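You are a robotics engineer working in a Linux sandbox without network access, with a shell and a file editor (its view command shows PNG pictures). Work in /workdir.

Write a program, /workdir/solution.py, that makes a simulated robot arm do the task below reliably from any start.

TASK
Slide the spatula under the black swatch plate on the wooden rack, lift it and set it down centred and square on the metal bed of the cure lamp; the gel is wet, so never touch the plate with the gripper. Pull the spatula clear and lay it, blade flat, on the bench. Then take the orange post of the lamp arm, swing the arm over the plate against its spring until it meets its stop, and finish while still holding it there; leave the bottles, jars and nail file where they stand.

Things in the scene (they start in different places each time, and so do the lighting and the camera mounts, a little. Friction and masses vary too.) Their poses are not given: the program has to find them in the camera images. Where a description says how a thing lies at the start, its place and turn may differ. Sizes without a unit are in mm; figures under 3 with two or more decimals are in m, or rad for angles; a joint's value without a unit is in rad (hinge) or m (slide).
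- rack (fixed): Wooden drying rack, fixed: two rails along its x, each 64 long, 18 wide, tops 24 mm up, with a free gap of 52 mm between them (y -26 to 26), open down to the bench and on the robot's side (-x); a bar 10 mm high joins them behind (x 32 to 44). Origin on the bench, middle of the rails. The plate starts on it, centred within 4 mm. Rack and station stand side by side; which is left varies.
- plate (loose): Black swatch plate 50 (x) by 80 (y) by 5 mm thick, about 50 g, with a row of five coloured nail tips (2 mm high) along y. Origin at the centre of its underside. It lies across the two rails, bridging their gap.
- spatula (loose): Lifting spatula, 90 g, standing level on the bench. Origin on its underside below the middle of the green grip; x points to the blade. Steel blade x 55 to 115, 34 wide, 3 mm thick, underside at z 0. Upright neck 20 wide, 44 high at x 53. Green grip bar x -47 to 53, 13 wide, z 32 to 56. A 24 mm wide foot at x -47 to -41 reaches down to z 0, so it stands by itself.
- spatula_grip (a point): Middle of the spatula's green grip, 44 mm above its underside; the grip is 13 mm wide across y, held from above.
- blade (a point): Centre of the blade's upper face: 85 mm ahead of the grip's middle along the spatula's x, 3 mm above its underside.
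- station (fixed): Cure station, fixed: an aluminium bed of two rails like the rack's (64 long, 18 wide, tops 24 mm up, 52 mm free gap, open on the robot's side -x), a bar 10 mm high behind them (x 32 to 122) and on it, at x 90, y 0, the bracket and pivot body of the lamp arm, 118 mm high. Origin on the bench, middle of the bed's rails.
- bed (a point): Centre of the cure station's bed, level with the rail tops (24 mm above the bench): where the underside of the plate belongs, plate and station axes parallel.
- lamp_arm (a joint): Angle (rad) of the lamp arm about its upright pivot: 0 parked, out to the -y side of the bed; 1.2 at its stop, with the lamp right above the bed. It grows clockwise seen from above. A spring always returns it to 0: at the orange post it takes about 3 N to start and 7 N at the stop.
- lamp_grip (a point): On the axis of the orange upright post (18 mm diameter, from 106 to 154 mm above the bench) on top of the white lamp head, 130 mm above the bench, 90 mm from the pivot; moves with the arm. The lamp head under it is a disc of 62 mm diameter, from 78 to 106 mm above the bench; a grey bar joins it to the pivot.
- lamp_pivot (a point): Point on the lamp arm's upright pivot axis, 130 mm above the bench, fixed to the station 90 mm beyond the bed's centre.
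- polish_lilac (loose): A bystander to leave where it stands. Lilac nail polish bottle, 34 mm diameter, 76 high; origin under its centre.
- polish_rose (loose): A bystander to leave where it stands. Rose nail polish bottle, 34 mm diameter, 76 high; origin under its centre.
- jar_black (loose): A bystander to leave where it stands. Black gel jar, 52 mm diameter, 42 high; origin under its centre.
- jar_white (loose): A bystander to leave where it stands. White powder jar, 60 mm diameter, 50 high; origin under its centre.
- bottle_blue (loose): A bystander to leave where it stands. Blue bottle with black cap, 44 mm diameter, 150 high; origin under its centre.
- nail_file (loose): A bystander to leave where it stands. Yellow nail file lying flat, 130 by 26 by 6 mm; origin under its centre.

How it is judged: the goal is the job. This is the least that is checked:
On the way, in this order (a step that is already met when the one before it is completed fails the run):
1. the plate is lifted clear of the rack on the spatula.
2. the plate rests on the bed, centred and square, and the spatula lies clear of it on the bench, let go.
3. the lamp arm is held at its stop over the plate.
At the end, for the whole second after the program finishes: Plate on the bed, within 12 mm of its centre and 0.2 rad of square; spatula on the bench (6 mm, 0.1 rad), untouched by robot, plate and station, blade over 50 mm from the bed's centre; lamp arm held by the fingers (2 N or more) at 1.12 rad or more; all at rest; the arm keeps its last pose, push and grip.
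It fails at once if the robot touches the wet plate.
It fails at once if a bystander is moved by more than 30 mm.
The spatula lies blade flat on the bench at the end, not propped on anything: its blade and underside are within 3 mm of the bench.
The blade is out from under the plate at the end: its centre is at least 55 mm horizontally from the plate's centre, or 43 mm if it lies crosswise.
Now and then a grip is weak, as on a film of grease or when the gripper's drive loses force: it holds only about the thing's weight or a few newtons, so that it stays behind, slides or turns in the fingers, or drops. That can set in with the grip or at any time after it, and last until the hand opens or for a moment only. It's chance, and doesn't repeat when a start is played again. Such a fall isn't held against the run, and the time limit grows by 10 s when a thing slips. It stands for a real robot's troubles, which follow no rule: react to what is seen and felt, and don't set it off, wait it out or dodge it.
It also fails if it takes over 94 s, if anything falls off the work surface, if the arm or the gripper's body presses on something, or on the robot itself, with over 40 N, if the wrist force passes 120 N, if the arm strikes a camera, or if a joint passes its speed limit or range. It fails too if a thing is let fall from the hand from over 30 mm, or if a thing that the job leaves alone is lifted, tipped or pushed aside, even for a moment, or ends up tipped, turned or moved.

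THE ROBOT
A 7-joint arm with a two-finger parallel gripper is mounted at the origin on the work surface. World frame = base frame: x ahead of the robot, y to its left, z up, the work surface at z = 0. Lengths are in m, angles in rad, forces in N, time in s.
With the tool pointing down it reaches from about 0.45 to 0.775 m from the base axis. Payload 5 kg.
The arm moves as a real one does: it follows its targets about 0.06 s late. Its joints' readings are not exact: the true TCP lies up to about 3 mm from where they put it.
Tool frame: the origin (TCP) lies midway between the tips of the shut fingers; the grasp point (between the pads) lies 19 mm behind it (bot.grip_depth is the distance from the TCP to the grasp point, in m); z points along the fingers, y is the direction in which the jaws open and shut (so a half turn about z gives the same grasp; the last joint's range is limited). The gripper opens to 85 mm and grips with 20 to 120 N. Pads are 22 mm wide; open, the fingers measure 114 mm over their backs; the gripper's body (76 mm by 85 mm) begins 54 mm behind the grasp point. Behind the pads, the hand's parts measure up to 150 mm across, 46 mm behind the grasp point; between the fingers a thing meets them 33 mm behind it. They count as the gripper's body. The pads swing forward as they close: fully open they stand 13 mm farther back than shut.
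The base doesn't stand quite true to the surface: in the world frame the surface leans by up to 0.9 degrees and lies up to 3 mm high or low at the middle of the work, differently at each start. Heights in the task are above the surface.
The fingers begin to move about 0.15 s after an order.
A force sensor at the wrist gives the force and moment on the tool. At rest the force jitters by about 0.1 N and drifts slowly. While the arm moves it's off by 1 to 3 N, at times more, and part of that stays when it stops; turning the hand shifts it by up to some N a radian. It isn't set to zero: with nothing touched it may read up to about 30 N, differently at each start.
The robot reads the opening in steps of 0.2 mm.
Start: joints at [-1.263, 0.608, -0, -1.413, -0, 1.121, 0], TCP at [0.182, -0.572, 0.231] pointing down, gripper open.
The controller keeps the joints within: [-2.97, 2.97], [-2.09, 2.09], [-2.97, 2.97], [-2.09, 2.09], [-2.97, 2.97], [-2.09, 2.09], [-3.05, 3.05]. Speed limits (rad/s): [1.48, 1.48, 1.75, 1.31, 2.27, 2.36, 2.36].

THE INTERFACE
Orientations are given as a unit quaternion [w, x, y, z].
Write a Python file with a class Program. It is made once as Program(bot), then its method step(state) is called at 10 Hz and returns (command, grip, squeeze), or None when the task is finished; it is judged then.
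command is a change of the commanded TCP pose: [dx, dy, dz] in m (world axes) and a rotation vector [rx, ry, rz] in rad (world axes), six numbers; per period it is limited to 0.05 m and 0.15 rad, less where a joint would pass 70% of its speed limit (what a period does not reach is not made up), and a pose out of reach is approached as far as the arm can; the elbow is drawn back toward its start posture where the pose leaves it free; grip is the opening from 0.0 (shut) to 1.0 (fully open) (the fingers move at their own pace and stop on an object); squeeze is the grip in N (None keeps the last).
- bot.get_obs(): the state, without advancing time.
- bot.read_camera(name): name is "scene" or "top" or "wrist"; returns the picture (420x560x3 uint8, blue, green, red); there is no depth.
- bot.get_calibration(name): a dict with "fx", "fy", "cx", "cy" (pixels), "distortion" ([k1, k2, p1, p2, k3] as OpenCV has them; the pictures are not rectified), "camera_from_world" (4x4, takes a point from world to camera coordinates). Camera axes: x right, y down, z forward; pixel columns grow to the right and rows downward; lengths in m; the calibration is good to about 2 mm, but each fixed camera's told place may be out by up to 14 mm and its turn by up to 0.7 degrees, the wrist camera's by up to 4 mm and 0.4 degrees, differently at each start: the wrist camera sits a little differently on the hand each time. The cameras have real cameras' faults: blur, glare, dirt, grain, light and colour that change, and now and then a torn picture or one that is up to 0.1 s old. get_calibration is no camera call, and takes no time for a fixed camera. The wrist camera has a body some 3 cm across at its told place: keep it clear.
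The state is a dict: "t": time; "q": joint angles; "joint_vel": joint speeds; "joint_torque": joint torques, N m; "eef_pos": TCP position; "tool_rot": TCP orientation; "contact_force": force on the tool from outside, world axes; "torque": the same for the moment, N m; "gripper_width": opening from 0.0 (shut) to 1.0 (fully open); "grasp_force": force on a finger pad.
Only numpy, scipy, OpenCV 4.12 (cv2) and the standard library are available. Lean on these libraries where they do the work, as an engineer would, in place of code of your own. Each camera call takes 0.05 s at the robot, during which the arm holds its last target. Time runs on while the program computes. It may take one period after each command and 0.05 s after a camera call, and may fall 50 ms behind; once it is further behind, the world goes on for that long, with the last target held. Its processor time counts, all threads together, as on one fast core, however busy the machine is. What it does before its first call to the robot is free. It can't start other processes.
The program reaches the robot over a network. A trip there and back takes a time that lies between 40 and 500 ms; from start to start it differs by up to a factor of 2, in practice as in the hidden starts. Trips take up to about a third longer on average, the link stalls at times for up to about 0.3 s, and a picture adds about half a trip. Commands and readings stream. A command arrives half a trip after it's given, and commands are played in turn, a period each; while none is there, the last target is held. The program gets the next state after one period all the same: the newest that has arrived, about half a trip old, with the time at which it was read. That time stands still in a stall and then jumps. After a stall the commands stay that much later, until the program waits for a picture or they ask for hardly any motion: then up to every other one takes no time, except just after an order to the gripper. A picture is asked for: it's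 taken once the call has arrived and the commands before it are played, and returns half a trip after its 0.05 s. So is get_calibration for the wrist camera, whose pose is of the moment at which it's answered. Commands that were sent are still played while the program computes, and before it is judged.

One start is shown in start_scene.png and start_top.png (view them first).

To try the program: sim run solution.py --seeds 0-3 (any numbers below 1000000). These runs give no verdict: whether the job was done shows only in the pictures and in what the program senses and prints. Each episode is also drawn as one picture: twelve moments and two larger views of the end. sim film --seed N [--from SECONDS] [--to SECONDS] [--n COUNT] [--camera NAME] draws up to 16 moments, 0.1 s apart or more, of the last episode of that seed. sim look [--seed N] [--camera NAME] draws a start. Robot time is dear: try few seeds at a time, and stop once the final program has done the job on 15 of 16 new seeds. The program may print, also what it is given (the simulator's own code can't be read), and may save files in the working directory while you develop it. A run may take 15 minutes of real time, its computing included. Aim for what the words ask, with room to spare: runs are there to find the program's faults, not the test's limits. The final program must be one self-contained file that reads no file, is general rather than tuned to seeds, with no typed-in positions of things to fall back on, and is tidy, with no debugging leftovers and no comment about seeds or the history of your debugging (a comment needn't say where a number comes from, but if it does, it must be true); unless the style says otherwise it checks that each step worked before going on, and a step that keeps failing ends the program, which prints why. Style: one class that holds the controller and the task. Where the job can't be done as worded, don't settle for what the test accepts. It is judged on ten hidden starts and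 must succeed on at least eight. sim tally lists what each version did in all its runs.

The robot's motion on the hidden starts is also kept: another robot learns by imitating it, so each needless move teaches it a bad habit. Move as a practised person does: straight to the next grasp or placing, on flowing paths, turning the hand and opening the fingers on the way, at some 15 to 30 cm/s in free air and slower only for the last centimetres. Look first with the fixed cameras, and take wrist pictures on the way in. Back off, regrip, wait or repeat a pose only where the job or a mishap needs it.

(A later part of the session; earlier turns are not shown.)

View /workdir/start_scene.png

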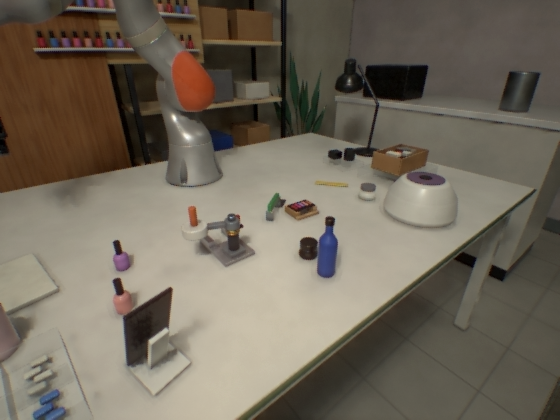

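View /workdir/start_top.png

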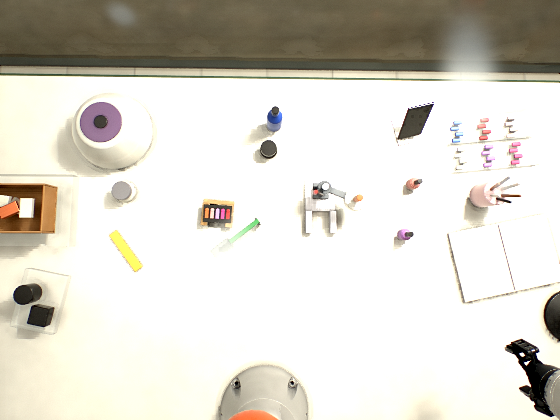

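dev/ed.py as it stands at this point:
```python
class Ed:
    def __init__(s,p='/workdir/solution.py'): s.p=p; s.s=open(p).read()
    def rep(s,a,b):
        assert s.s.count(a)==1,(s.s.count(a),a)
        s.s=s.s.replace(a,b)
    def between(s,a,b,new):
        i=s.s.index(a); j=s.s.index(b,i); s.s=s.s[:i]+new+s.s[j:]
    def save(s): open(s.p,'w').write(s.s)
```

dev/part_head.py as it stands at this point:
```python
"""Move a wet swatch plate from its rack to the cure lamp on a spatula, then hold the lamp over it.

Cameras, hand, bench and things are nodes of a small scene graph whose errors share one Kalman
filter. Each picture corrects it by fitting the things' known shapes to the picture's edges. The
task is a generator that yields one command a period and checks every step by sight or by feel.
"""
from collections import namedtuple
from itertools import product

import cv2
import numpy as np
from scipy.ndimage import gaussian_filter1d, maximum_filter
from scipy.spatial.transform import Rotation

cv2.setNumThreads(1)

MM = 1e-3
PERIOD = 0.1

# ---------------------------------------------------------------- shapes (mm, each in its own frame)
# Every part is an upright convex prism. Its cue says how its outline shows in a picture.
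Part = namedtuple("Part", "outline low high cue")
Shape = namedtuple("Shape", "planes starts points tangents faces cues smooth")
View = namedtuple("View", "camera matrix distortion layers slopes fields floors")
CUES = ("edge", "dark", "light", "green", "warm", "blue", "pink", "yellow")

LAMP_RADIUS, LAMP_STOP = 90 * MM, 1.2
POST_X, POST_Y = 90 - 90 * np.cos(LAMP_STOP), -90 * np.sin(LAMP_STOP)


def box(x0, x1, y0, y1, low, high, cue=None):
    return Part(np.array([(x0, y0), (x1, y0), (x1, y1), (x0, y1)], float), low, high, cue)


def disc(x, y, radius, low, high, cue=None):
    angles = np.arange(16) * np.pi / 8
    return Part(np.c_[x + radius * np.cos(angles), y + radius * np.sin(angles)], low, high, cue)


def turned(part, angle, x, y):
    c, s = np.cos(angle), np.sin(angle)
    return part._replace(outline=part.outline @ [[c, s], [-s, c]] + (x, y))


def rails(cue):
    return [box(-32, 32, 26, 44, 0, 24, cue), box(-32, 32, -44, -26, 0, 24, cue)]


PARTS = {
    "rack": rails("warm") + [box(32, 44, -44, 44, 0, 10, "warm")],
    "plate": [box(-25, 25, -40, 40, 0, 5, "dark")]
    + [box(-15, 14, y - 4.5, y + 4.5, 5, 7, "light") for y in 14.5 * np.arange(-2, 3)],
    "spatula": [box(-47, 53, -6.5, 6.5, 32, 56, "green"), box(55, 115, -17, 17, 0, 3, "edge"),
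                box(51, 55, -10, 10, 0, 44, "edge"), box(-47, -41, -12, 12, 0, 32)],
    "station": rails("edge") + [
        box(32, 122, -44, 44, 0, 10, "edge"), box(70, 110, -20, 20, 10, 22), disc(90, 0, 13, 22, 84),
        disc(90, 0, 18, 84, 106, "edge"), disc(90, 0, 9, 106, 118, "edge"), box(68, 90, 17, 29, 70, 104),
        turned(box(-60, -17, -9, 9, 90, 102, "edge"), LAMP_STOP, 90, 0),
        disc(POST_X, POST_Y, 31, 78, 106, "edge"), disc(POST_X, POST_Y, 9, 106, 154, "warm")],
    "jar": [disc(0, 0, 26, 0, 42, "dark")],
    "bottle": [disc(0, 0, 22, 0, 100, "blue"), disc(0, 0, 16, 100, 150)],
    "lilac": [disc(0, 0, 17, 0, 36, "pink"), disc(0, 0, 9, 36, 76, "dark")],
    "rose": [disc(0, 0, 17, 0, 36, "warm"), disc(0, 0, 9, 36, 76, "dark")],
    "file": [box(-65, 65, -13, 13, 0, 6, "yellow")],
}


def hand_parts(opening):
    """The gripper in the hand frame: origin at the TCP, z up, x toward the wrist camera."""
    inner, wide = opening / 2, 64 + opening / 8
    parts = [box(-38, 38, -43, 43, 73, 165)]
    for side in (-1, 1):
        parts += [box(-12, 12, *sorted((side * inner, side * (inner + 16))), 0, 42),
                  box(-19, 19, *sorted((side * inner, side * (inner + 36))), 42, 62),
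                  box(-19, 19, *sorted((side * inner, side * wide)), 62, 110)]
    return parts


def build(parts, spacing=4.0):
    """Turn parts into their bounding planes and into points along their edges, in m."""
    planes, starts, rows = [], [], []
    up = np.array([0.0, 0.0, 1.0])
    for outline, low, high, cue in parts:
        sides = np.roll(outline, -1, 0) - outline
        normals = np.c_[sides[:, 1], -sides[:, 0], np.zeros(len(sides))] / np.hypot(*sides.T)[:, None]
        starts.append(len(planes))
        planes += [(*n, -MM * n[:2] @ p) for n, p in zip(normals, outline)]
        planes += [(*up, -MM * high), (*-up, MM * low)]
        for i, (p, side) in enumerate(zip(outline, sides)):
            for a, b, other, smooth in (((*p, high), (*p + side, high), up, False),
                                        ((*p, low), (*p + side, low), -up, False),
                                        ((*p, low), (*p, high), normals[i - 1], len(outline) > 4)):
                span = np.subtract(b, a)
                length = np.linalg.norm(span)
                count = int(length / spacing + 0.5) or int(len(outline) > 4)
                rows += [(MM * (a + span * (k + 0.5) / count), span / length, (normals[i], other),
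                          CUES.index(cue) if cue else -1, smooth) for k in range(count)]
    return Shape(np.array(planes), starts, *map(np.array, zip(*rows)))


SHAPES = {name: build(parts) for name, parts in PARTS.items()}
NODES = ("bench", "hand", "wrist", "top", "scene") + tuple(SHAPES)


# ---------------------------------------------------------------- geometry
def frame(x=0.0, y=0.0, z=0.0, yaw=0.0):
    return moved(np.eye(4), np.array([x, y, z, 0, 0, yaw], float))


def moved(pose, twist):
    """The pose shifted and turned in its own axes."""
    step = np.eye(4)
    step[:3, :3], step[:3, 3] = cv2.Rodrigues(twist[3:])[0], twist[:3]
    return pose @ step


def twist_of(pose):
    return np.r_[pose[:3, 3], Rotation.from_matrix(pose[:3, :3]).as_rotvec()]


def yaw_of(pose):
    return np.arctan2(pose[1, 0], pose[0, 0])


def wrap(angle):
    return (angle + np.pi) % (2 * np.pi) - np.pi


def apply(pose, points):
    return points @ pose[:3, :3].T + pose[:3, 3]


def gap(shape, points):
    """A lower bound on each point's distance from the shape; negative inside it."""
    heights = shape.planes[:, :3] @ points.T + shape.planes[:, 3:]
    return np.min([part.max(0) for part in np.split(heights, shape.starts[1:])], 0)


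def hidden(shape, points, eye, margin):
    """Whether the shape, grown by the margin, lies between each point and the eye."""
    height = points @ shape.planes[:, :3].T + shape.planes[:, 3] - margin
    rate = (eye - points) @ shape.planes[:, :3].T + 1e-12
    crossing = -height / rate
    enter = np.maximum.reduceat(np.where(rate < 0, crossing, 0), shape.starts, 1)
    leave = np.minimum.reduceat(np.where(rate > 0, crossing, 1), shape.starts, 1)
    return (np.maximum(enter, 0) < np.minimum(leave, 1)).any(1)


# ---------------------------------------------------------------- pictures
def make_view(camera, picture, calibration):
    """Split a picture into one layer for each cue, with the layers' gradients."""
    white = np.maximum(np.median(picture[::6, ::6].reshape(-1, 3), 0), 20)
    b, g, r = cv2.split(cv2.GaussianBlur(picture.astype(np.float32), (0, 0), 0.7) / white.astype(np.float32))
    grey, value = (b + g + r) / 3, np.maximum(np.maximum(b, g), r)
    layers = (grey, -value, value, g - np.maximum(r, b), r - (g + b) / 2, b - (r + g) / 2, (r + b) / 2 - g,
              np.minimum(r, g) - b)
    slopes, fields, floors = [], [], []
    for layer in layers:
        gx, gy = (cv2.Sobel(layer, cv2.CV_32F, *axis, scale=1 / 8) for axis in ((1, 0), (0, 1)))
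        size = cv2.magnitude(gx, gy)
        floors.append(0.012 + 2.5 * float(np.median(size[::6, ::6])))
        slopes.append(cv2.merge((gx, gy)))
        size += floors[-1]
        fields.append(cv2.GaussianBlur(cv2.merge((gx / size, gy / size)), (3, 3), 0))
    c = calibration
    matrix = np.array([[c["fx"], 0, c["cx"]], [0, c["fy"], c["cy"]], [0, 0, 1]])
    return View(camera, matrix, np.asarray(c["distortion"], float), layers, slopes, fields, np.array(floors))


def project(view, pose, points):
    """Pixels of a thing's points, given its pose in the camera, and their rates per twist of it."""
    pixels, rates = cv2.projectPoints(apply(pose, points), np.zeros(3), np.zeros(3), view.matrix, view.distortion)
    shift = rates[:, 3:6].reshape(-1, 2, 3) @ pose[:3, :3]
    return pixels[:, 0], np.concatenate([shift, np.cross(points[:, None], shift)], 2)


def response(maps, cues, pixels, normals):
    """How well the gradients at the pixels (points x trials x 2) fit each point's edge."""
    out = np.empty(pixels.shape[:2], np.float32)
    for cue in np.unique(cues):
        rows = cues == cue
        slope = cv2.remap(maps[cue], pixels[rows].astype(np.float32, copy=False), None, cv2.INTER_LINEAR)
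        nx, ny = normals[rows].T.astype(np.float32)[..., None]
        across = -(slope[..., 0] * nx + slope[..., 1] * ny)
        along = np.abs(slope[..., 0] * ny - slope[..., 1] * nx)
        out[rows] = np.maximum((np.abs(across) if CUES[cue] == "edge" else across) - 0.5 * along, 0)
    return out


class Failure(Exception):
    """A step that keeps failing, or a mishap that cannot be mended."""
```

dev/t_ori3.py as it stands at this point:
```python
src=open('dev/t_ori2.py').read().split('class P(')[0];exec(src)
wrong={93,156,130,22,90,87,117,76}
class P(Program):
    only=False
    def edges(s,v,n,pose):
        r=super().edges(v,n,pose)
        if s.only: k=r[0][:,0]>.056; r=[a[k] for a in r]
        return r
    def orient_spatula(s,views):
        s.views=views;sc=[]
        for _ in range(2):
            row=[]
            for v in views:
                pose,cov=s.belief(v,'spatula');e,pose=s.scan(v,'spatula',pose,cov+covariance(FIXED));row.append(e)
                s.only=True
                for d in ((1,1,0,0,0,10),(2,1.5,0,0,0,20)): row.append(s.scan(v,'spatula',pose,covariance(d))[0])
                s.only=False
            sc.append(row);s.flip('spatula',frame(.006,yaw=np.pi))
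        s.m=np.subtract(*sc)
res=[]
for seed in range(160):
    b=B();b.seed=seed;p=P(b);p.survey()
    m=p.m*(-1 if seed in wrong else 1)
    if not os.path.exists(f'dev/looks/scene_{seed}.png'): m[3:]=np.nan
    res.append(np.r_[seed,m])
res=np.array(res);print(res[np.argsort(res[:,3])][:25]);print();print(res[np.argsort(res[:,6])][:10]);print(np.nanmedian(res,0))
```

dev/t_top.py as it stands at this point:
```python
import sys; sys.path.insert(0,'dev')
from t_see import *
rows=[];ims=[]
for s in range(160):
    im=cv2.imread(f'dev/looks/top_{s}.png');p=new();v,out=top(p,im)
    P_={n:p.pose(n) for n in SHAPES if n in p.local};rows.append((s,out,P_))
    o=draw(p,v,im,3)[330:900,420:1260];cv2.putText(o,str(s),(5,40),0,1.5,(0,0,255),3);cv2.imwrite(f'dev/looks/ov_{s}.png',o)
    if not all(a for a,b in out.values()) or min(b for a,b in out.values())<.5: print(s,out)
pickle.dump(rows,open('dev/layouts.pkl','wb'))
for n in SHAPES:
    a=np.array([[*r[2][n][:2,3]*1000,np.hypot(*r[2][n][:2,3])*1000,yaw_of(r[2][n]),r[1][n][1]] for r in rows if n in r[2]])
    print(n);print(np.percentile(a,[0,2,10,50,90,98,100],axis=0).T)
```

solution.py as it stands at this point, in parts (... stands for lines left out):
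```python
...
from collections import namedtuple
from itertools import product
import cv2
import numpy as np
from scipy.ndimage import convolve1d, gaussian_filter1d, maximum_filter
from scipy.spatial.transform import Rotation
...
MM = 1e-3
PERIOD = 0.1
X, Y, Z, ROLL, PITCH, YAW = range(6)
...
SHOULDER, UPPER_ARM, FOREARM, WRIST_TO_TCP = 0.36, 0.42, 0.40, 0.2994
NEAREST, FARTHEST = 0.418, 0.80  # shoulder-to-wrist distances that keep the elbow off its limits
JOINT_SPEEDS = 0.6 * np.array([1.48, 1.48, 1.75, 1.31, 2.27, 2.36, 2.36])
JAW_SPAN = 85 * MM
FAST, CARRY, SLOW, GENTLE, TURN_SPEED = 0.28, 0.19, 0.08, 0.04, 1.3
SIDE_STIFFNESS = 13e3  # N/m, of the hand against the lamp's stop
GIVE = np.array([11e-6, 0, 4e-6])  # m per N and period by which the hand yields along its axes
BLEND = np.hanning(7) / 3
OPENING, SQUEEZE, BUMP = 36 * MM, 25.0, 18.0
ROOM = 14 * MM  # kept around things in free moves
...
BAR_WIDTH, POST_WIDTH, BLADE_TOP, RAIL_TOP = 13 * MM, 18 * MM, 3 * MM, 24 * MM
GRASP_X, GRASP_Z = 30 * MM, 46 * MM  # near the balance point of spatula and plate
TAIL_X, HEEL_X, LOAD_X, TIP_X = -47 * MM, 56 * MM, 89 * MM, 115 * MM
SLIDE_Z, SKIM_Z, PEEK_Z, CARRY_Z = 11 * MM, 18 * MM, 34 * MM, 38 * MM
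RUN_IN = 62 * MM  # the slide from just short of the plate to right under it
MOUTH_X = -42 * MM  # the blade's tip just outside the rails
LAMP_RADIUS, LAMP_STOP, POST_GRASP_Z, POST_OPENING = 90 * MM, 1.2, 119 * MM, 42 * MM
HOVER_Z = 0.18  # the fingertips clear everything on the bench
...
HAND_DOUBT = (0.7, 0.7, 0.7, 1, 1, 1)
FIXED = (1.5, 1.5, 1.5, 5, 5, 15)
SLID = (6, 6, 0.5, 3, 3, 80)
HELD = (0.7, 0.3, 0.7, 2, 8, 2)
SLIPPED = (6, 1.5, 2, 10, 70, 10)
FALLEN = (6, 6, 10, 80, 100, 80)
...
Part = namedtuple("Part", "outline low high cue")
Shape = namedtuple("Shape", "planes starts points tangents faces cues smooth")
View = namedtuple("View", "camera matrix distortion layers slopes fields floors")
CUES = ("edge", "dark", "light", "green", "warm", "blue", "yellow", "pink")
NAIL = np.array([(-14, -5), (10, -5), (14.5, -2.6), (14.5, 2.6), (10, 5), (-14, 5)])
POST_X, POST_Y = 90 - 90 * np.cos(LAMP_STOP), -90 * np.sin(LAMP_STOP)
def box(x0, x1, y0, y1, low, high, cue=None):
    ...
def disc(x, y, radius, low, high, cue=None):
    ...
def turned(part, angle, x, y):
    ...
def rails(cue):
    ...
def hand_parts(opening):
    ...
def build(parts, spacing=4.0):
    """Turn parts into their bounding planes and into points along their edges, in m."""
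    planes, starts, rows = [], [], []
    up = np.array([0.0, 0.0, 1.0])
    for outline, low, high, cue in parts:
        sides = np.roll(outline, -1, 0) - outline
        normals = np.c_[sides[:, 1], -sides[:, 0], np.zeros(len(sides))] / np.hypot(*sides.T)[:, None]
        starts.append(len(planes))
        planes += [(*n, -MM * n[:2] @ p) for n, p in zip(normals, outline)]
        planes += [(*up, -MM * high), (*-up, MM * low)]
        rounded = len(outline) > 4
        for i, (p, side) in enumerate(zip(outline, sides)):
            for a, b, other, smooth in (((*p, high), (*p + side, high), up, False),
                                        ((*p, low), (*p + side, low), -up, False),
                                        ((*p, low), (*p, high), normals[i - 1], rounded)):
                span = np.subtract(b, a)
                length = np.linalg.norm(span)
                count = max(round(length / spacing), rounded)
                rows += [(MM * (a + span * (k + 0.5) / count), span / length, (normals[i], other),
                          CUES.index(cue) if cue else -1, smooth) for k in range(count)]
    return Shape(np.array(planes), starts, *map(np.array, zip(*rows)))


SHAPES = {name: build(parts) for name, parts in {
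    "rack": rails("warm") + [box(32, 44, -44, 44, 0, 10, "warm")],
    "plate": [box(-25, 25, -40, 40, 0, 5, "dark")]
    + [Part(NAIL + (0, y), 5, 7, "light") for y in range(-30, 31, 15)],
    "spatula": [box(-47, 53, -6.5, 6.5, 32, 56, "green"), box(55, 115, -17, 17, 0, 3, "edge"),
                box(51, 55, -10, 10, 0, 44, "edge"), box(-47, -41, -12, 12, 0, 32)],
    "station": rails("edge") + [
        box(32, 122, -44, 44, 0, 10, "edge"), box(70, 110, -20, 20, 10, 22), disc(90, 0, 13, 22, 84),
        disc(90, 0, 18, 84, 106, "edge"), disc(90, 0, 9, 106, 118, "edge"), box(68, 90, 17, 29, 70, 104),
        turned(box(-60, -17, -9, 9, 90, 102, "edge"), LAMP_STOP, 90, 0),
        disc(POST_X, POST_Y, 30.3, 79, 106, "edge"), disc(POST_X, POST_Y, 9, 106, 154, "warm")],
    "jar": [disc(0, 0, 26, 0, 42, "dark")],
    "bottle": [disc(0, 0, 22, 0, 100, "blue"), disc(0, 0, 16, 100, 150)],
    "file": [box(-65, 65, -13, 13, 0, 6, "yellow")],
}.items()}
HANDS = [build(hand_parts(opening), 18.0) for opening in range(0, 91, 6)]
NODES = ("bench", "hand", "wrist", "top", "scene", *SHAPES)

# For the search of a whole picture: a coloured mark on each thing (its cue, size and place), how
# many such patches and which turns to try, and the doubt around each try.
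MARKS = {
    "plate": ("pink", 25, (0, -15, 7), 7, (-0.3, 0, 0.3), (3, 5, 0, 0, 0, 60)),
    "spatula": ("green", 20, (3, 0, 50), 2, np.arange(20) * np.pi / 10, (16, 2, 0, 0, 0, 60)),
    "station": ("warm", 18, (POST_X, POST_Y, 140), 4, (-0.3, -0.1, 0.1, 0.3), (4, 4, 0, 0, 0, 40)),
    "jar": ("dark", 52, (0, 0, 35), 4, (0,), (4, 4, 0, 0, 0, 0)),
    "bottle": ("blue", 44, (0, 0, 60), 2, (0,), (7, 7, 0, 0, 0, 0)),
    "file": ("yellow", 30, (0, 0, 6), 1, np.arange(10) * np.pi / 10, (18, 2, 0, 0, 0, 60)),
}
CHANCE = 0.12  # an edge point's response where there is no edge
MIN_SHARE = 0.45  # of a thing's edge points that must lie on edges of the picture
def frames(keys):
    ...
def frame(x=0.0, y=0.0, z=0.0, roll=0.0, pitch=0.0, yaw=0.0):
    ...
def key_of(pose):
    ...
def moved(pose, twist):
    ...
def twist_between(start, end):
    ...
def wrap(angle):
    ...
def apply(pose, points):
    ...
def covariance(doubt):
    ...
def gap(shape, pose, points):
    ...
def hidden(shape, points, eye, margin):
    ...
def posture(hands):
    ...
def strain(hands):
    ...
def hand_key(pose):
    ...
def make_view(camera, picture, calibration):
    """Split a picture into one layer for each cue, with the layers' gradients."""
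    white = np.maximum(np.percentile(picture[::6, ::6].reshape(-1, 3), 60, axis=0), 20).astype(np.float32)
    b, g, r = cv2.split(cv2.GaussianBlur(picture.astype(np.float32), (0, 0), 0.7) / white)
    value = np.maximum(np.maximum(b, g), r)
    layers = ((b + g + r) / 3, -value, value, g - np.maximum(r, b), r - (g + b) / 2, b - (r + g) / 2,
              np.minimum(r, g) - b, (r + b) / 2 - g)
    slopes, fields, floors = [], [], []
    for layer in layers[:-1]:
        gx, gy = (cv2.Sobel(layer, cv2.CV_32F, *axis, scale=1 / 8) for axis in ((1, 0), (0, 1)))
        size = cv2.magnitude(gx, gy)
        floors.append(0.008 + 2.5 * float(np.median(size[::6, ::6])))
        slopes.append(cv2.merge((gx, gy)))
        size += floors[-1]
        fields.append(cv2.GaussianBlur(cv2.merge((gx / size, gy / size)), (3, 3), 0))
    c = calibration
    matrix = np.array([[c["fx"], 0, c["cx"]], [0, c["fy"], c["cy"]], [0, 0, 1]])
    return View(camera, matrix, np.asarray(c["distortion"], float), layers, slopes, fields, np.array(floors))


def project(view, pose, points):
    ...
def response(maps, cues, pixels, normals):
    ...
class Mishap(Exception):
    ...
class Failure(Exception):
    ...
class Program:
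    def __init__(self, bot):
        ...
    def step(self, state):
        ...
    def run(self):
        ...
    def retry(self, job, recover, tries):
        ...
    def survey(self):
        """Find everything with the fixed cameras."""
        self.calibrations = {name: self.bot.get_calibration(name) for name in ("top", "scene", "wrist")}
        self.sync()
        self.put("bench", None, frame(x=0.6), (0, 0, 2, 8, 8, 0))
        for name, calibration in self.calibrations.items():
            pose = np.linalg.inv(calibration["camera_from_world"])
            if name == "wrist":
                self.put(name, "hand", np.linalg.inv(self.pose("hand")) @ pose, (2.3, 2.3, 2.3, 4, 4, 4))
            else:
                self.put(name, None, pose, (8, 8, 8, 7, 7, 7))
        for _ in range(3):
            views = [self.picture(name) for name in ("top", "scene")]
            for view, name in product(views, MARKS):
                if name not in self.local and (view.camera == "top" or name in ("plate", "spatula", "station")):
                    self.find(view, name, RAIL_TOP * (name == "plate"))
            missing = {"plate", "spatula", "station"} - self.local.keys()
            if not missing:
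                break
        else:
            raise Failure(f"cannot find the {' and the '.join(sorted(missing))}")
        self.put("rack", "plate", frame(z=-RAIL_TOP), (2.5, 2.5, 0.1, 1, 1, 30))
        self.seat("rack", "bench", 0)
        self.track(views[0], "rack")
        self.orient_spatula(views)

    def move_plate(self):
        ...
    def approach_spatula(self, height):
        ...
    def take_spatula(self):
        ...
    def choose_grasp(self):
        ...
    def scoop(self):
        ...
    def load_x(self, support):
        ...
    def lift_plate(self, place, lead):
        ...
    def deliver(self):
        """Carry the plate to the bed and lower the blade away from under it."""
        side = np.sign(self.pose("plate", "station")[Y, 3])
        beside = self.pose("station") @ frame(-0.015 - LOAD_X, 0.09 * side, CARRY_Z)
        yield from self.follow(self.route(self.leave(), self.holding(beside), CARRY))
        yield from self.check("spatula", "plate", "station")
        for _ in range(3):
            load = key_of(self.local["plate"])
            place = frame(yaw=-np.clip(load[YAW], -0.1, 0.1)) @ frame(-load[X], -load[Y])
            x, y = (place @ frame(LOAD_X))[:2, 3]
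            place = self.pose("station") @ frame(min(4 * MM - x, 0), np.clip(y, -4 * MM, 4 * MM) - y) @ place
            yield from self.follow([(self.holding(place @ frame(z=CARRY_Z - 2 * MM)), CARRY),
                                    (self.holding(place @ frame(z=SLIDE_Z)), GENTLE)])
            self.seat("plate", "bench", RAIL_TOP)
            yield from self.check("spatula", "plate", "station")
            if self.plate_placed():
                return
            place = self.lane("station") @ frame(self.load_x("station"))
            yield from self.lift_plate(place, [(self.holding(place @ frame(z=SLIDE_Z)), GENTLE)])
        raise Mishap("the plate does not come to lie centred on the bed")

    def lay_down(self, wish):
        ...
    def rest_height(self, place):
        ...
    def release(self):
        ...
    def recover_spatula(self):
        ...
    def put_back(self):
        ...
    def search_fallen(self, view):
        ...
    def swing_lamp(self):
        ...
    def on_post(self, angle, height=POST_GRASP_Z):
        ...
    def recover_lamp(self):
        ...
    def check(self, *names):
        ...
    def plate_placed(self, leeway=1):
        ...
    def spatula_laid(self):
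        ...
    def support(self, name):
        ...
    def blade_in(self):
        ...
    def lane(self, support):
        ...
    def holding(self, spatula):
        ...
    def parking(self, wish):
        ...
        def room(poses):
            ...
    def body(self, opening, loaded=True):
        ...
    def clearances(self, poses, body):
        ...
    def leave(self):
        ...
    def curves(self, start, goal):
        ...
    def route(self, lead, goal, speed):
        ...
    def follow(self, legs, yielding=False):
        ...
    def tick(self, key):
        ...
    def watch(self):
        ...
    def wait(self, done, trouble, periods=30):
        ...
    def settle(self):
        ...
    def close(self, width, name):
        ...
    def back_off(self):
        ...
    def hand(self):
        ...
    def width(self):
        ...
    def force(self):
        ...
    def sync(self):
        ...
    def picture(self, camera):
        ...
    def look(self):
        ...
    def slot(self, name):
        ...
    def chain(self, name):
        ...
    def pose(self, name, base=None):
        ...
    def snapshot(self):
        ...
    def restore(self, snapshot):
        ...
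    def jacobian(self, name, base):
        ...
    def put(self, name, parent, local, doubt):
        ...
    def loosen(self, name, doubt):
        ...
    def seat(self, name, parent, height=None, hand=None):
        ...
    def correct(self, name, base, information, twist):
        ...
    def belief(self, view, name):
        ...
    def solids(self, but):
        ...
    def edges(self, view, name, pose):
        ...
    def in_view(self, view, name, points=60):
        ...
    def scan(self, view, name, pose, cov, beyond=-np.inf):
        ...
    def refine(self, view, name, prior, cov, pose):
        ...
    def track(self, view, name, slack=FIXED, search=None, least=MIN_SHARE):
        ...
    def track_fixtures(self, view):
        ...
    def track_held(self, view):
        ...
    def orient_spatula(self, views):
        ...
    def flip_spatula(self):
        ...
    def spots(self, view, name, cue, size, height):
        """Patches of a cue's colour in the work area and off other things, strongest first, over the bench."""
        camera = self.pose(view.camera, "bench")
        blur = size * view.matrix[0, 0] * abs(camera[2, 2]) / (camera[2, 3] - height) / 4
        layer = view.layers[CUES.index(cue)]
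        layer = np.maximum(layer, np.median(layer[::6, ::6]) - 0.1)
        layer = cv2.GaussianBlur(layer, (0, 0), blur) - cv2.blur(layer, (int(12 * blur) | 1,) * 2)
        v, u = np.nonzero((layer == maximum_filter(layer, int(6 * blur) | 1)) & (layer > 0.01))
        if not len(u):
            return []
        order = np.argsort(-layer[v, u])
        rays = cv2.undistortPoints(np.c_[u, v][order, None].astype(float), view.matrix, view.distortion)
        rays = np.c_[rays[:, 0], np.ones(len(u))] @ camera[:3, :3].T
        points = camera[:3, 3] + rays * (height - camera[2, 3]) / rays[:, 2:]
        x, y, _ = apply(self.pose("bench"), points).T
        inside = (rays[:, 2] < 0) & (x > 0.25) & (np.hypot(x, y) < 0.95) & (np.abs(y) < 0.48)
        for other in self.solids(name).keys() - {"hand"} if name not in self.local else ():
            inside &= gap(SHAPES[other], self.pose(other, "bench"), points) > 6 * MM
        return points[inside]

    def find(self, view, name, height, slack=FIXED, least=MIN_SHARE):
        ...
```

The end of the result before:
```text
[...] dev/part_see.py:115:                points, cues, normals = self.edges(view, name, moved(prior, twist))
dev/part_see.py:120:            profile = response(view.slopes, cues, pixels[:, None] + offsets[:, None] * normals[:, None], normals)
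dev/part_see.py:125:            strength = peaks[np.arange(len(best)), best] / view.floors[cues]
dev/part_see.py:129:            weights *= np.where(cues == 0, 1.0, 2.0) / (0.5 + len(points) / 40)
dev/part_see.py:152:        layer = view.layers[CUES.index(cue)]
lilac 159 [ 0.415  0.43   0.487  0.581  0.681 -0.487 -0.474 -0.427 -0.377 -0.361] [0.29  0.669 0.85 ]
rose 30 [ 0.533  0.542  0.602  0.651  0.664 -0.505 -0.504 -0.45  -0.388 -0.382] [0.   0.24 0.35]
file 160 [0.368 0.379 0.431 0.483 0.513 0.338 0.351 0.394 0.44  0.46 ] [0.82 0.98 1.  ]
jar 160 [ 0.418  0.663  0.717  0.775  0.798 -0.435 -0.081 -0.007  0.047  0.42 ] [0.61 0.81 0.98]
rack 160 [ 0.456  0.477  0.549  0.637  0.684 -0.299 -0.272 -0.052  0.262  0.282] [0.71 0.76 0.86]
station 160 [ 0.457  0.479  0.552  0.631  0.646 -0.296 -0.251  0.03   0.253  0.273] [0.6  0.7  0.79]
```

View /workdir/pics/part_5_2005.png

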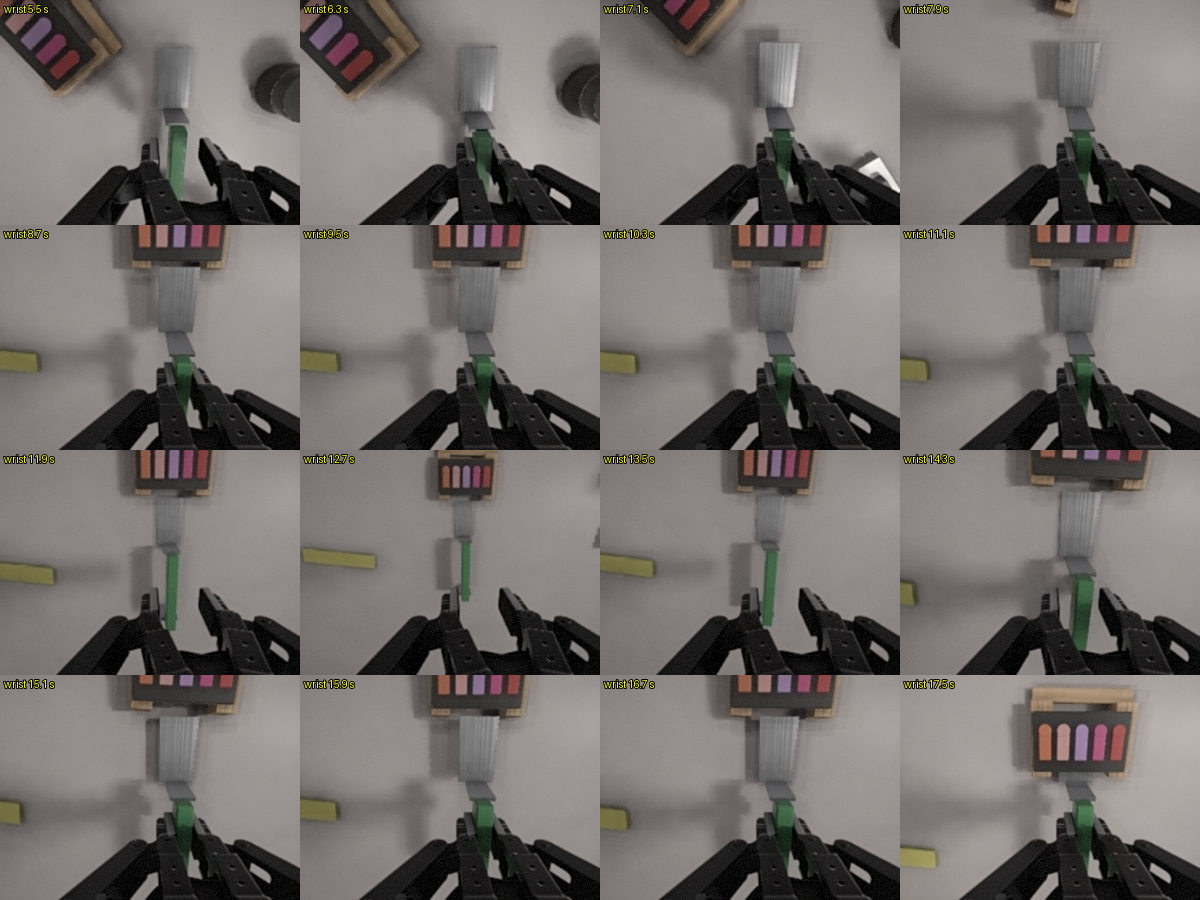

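```bash
cd /workdir; cp solution.py dev/sol_v19.py; python3 - <<'E'
import sys; sys.path.insert(0,'dev')
from ed import Ed
e=Ed()
e.rep('''    "file": [box(-65''','''    "lilac": [disc(0, 0, 17, 0, 40, "pink"), disc(0, 0, 9, 40, 76, "dark")],
    "rose": [disc(0, 0, 17, 0, 40, "warm"), disc(0, 0, 9, 40, 76, "dark")],
    "file": [box(-65''')
e.rep('''    "file": ("yellow"''','''    "lilac": ("pink", 30, (0, 0, 20), 3, (0,), (4, 4, 0, 0, 0, 0)),
    "rose": ("warm", 30, (0, 0, 20), 4, (0,), (4, 4, 0, 0, 0, 0)),
    "file": ("yellow"''')
e.rep("for layer in layers[:-1]:","for layer in layers:")
e.save()
E
cat > dev/t_pol.py <<'E'
import time
src=open('dev/t_ori2.py').read().split('class P(')[0];exec(src)
res=[];ims=[];T=0;lay=[]
for seed in range(160):
    b=B();b.seed=seed;p=Program(b);t=time.process_time();p.survey();T+=time.process_time()-t
    r=[p.pose(n)[:2,3] if n in p.local else [np.nan]*2 for n in ('lilac','rose')];res.append(np.r_[seed,r[0],r[1]])
    lay.append((seed,None,{n:p.pose(n) for n in SHAPES if n in p.local}))
    if seed<8 or not(r[0][1]<-.33 and r[1][1]<-.33):
        im=b.read_camera('top');o=overlay(p,make_view('top',im,cal['top']),im,2.5)[430:780,900:1200];cv2.putText(o,str(seed),(5,25),0,.8,(0,0,255),2);ims.append(o)
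pickle.dump(lay,open('dev/layouts2.pkl','wb'))
res=np.array(res);np.set_printoptions(precision=3);print(T/160,np.isnan(res).sum(0),np.nanpercentile(res,[0,3,50,97,100],axis=0));print(res[~((res[:,2]<-.33)&(res[:,4]<-.33))])
ims=ims[:24]
while len(ims)%6: ims.append(ims[0]*0)
cv2.imwrite('dev/m.png',np.vstack([np.hstack(ims[r:r+6]) for r in range(0,len(ims),6)]))
E
OMP_NUM_THREADS=1 python3 dev/t_pol.py
```

View /workdir/dev/m.png

```text
0.4934954442562498 [ 0  7  7 55 55] [[  0.      0.42   -0.488   0.406  -0.485]
 [  4.77    0.433  -0.483   0.452  -0.483]
 [ 79.5     0.495  -0.445   0.604  -0.453]
 [154.23    0.624  -0.396   0.659   0.331]
 [159.      0.846   0.41    0.691   0.423]]
[[  0.      0.522  -0.407     nan     nan]
 [  3.      0.472  -0.478   0.406   0.369]
 [  7.      0.511  -0.483     nan     nan]
 [ 16.        nan     nan   0.614  -0.47 ]
 [ 20.      0.575  -0.481     nan     nan]
 [ 22.      0.455  -0.452     nan     nan]
 [ 24.      0.462  -0.482     nan     nan]
 [ 28.      0.495  -0.437     nan     nan]
 [ 29.      0.472  -0.466     nan     nan]
 [ 35.      0.476  -0.477     nan     nan]
 [ 37.      0.613  -0.464     nan     nan]
 [ 39.      0.639  -0.458     nan     nan]
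 [ 40.      0.469  -0.483     nan     nan]
 [ 45.      0.497  -0.465     nan     nan]
 [ 50.      0.51   -0.462     nan     nan]
 [ 51.      0.614  -0.464     nan     nan]
 [ 54.      0.499  -0.429     nan     nan]
 [ 58.      0.504  -0.454     nan     nan]
 [ 60.      0.446  -0.471     nan     nan]
 [ 62.      0.464  -0.42      nan     nan]
 [ 67.      0.443  -0.45      nan     nan]
 [ 68.      0.483  -0.449     nan     nan]
 [ 70.      0.575  -0.476     nan     nan]
 [ 71.      0.84   -0.076     nan     nan]
 [ 72.      0.466  -0.422     nan     nan]
 [ 74.      0.483  -0.442     nan     nan]
 [ 77.      0.426  -0.441     nan     nan]
 [ 79.        nan     nan     nan     nan]
 [ 80.      0.62   -0.455     nan     nan]
 [ 83.      0.63   -0.457     nan     nan]
 [ 85.      0.421  -0.421     nan     nan]
 [ 87.      0.598  -0.463     nan     nan]
 [ 88.      0.539  -0.412     nan     nan]
 [ 91.        nan     nan   0.445   0.376]
 [ 93.      0.603  -0.46      nan     nan]
 [ 95.      0.5    -0.411     nan     nan]
 [ 96.      0.439  -0.435     nan     nan]
 [ 97.      0.457  -0.399     nan     nan]
 [ 98.      0.527  -0.415     nan     nan]
 [ 99.      0.592  -0.449     nan     nan]
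 [103.      0.494  -0.45      nan     nan]
 [105.      0.846   0.41      nan     nan]
 [106.      0.505  -0.412   0.419   0.423]
 [109.      0.495  -0.408     nan     nan]
 [113.        nan     nan     nan     nan]
 [115.      0.579  -0.431     nan     nan]
 [119.      0.643  -0.483   0.433   0.383]
 [124.        nan     nan     nan     nan]
 [128.      0.48   -0.426     nan     nan]
 [129.      0.491  -0.446     nan     nan]
 [131.      0.481  -0.478     nan     nan]
 [132.      0.498  -0.435     nan     nan]
 [134.      0.525  -0.427     nan     nan]
 [135.      0.49   -0.416     nan     nan]
 [137.      0.47   -0.449     nan     nan]
 [141.      0.601  -0.457     nan     nan]
 [143.        nan     nan   0.501   0.052]
 [145.      0.484  -0.439     nan     nan]
 [149.      0.476  -0.476     nan     nan]
 [150.      0.512  -0.461     nan     nan]
 [156.        nan     nan     nan     nan]]
```

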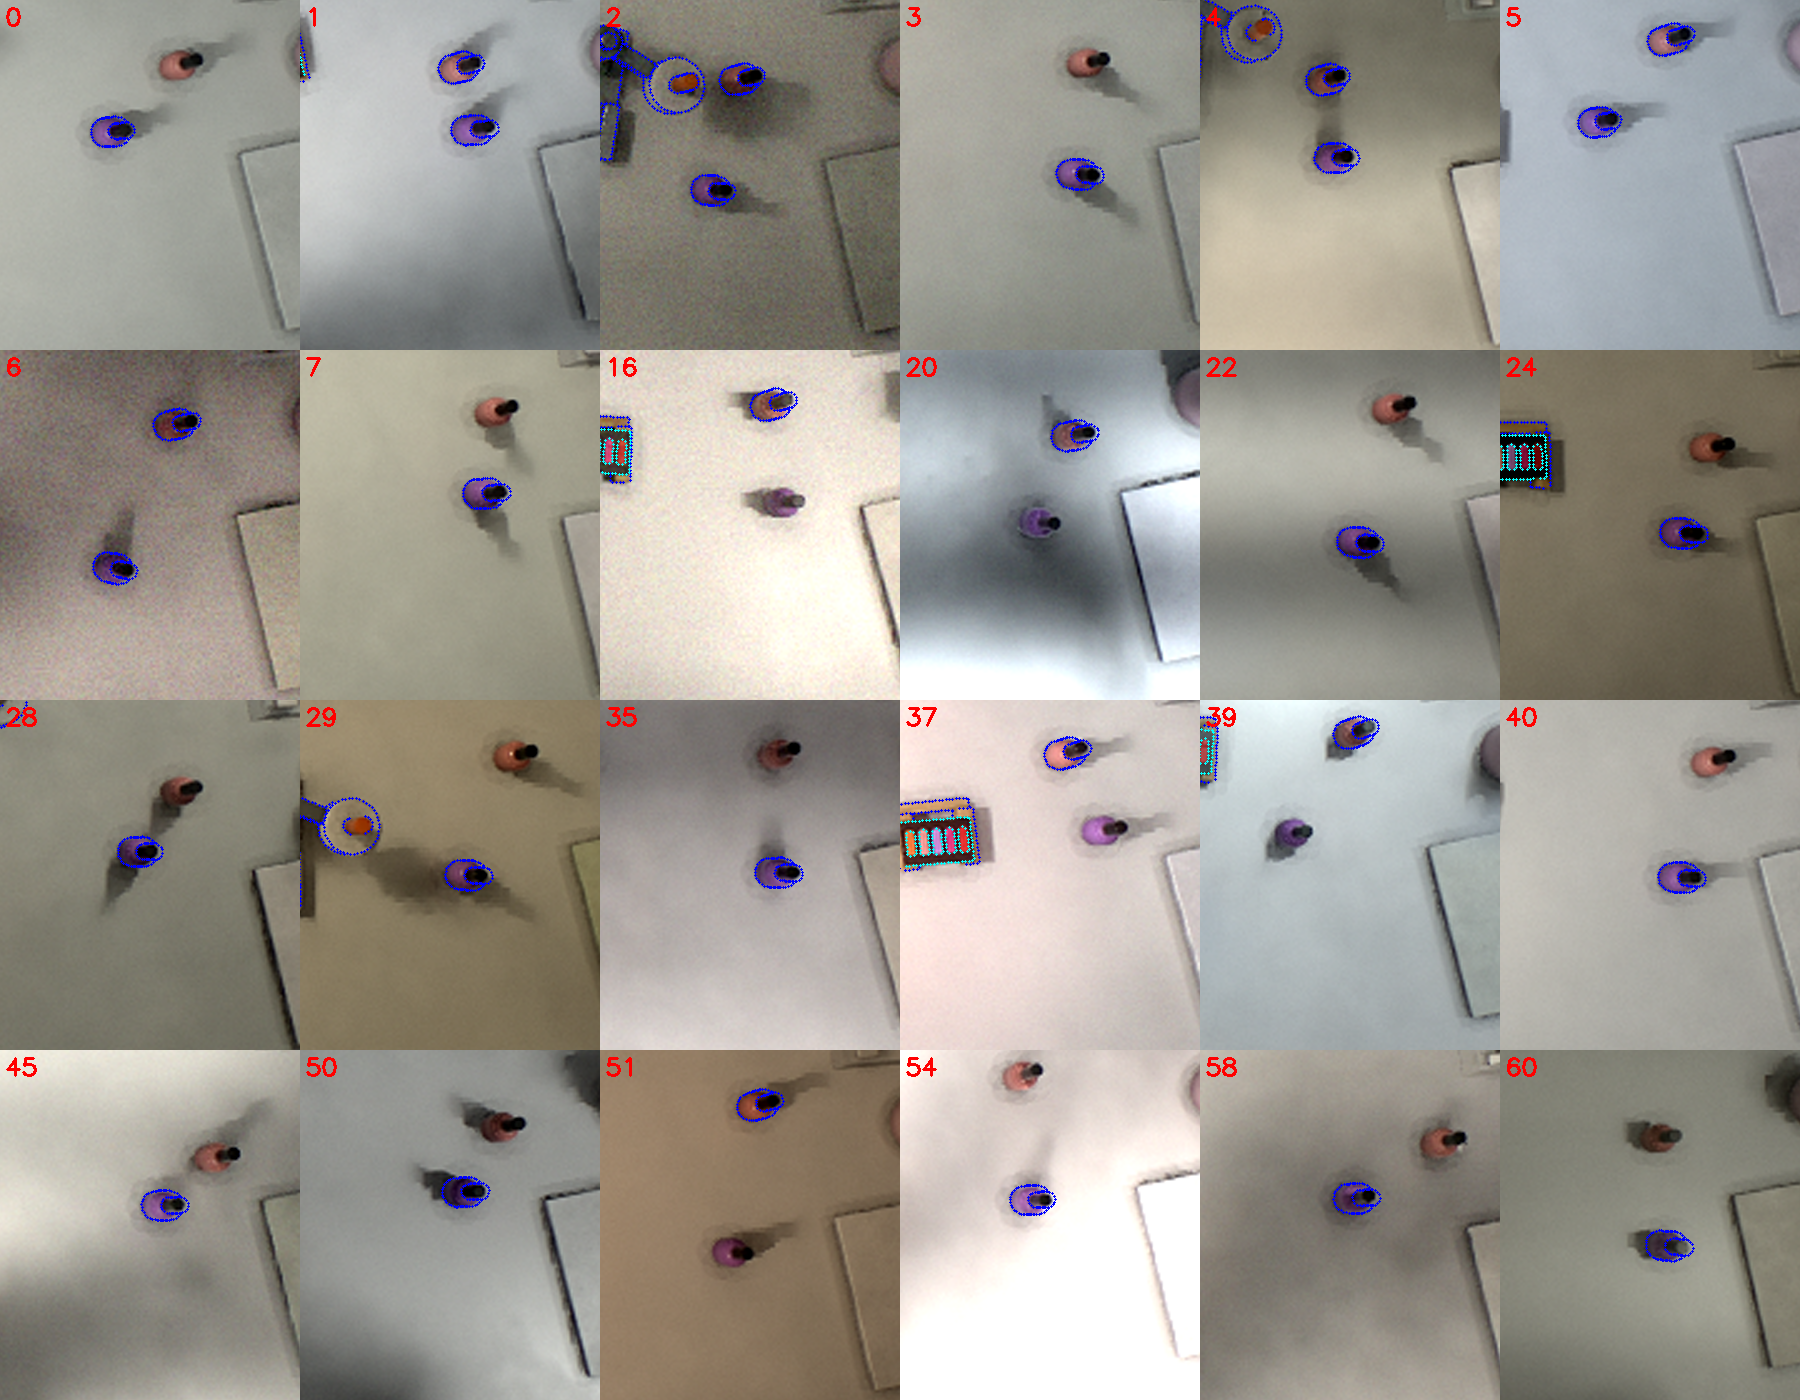

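```bash
cd /workdir; python3 - <<'E'
import sys; sys.path.insert(0,'dev')
from ed import Ed
e=Ed()
e.between('''    "lilac": ("pink"''','''}
CHANCE''','''    "file": ("yellow", 30, (0, 0, 6), 1, np.arange(10) * np.pi / 10, (18, 2, 0, 0, 0, 60)),
    "rose": ("warm", 30, (0, 0, 20), 4, (0,), (4, 4, 0, 0, 0, 0)),
    "lilac": ("pink", 30, (0, 0, 20), 3, (0,), (4, 4, 0, 0, 0, 0)),
''')
e.between('''    "lilac": [disc''','''}.items()}''','''    "file": [box(-65, 65, -13, 13, 0, 6, "yellow")],
    "rose": [disc(0, 0, 17, 0, 34, "warm"), disc(0, 0, 8, 34, 76, "dark")],
    "lilac": [disc(0, 0, 17, 0, 34, "pink"), disc(0, 0, 8, 34, 76, "dark")],
''')
e.between('''        for _ in range(3):
            views =''','''        self.orient_spatula(views)''','''        needed = ("plate", "spatula", "station")
        for _ in range(3):
            views = [self.picture(name) for name in ("top", "scene")]
            for view, name in product(views, needed):
                if name not in self.local:
                    self.find(view, name, RAIL_TOP * (name == "plate"))
            missing = [name for name in needed if name not in self.local]
            if not missing:
                break
        else:
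            raise Failure(f"cannot find the {' and the '.join(missing)}")
        self.put("rack", "plate", frame(z=-RAIL_TOP), (2.5, 2.5, 0.1, 1, 1, 30))
        self.seat("rack", "bench", 0)
        self.track(views[0], "rack")
        for name in MARKS:
            if name not in needed:
                self.find(views[0], name, 0)
''')
e.rep("(np.abs(y) < 0.48)","(np.abs(y) < 0.53)")
e.save()
E
cat >> dev/t_pol.py <<'E'
old={s:Q for s,o,Q in pickle.load(open('dev/layouts.pkl','rb'))}
for s,_,Q in lay:
    for n in ('plate','spatula','station','rack','jar','bottle','file'):
        if n not in Q: print(s,n,'missing')
        elif n in old[s] and np.linalg.norm(Q[n][:2,3]-old[s][n][:2,3])>.012: print(s,n,Q[n][:2,3],old[s][n][:2,3])
E
sed -i 's/seed<8 or //' dev/t_pol.py; OMP_NUM_THREADS=1 python3 dev/t_pol.py
```

View /workdir/dev/m.png

```text
Traceback (most recent call last):
  File "/workdir/dev/t_pol.py", line 5, in <module>
    b=B();b.seed=seed;p=Program(b);t=time.process_time();p.survey();T+=time.process_time()-t
                                                         ~~~~~~~~^^
  File "/workdir/solution.py", line 352, in survey
    raise Failure(f"cannot find the {' and the '.join(missing)}")
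solution.Failure: cannot find the station
```

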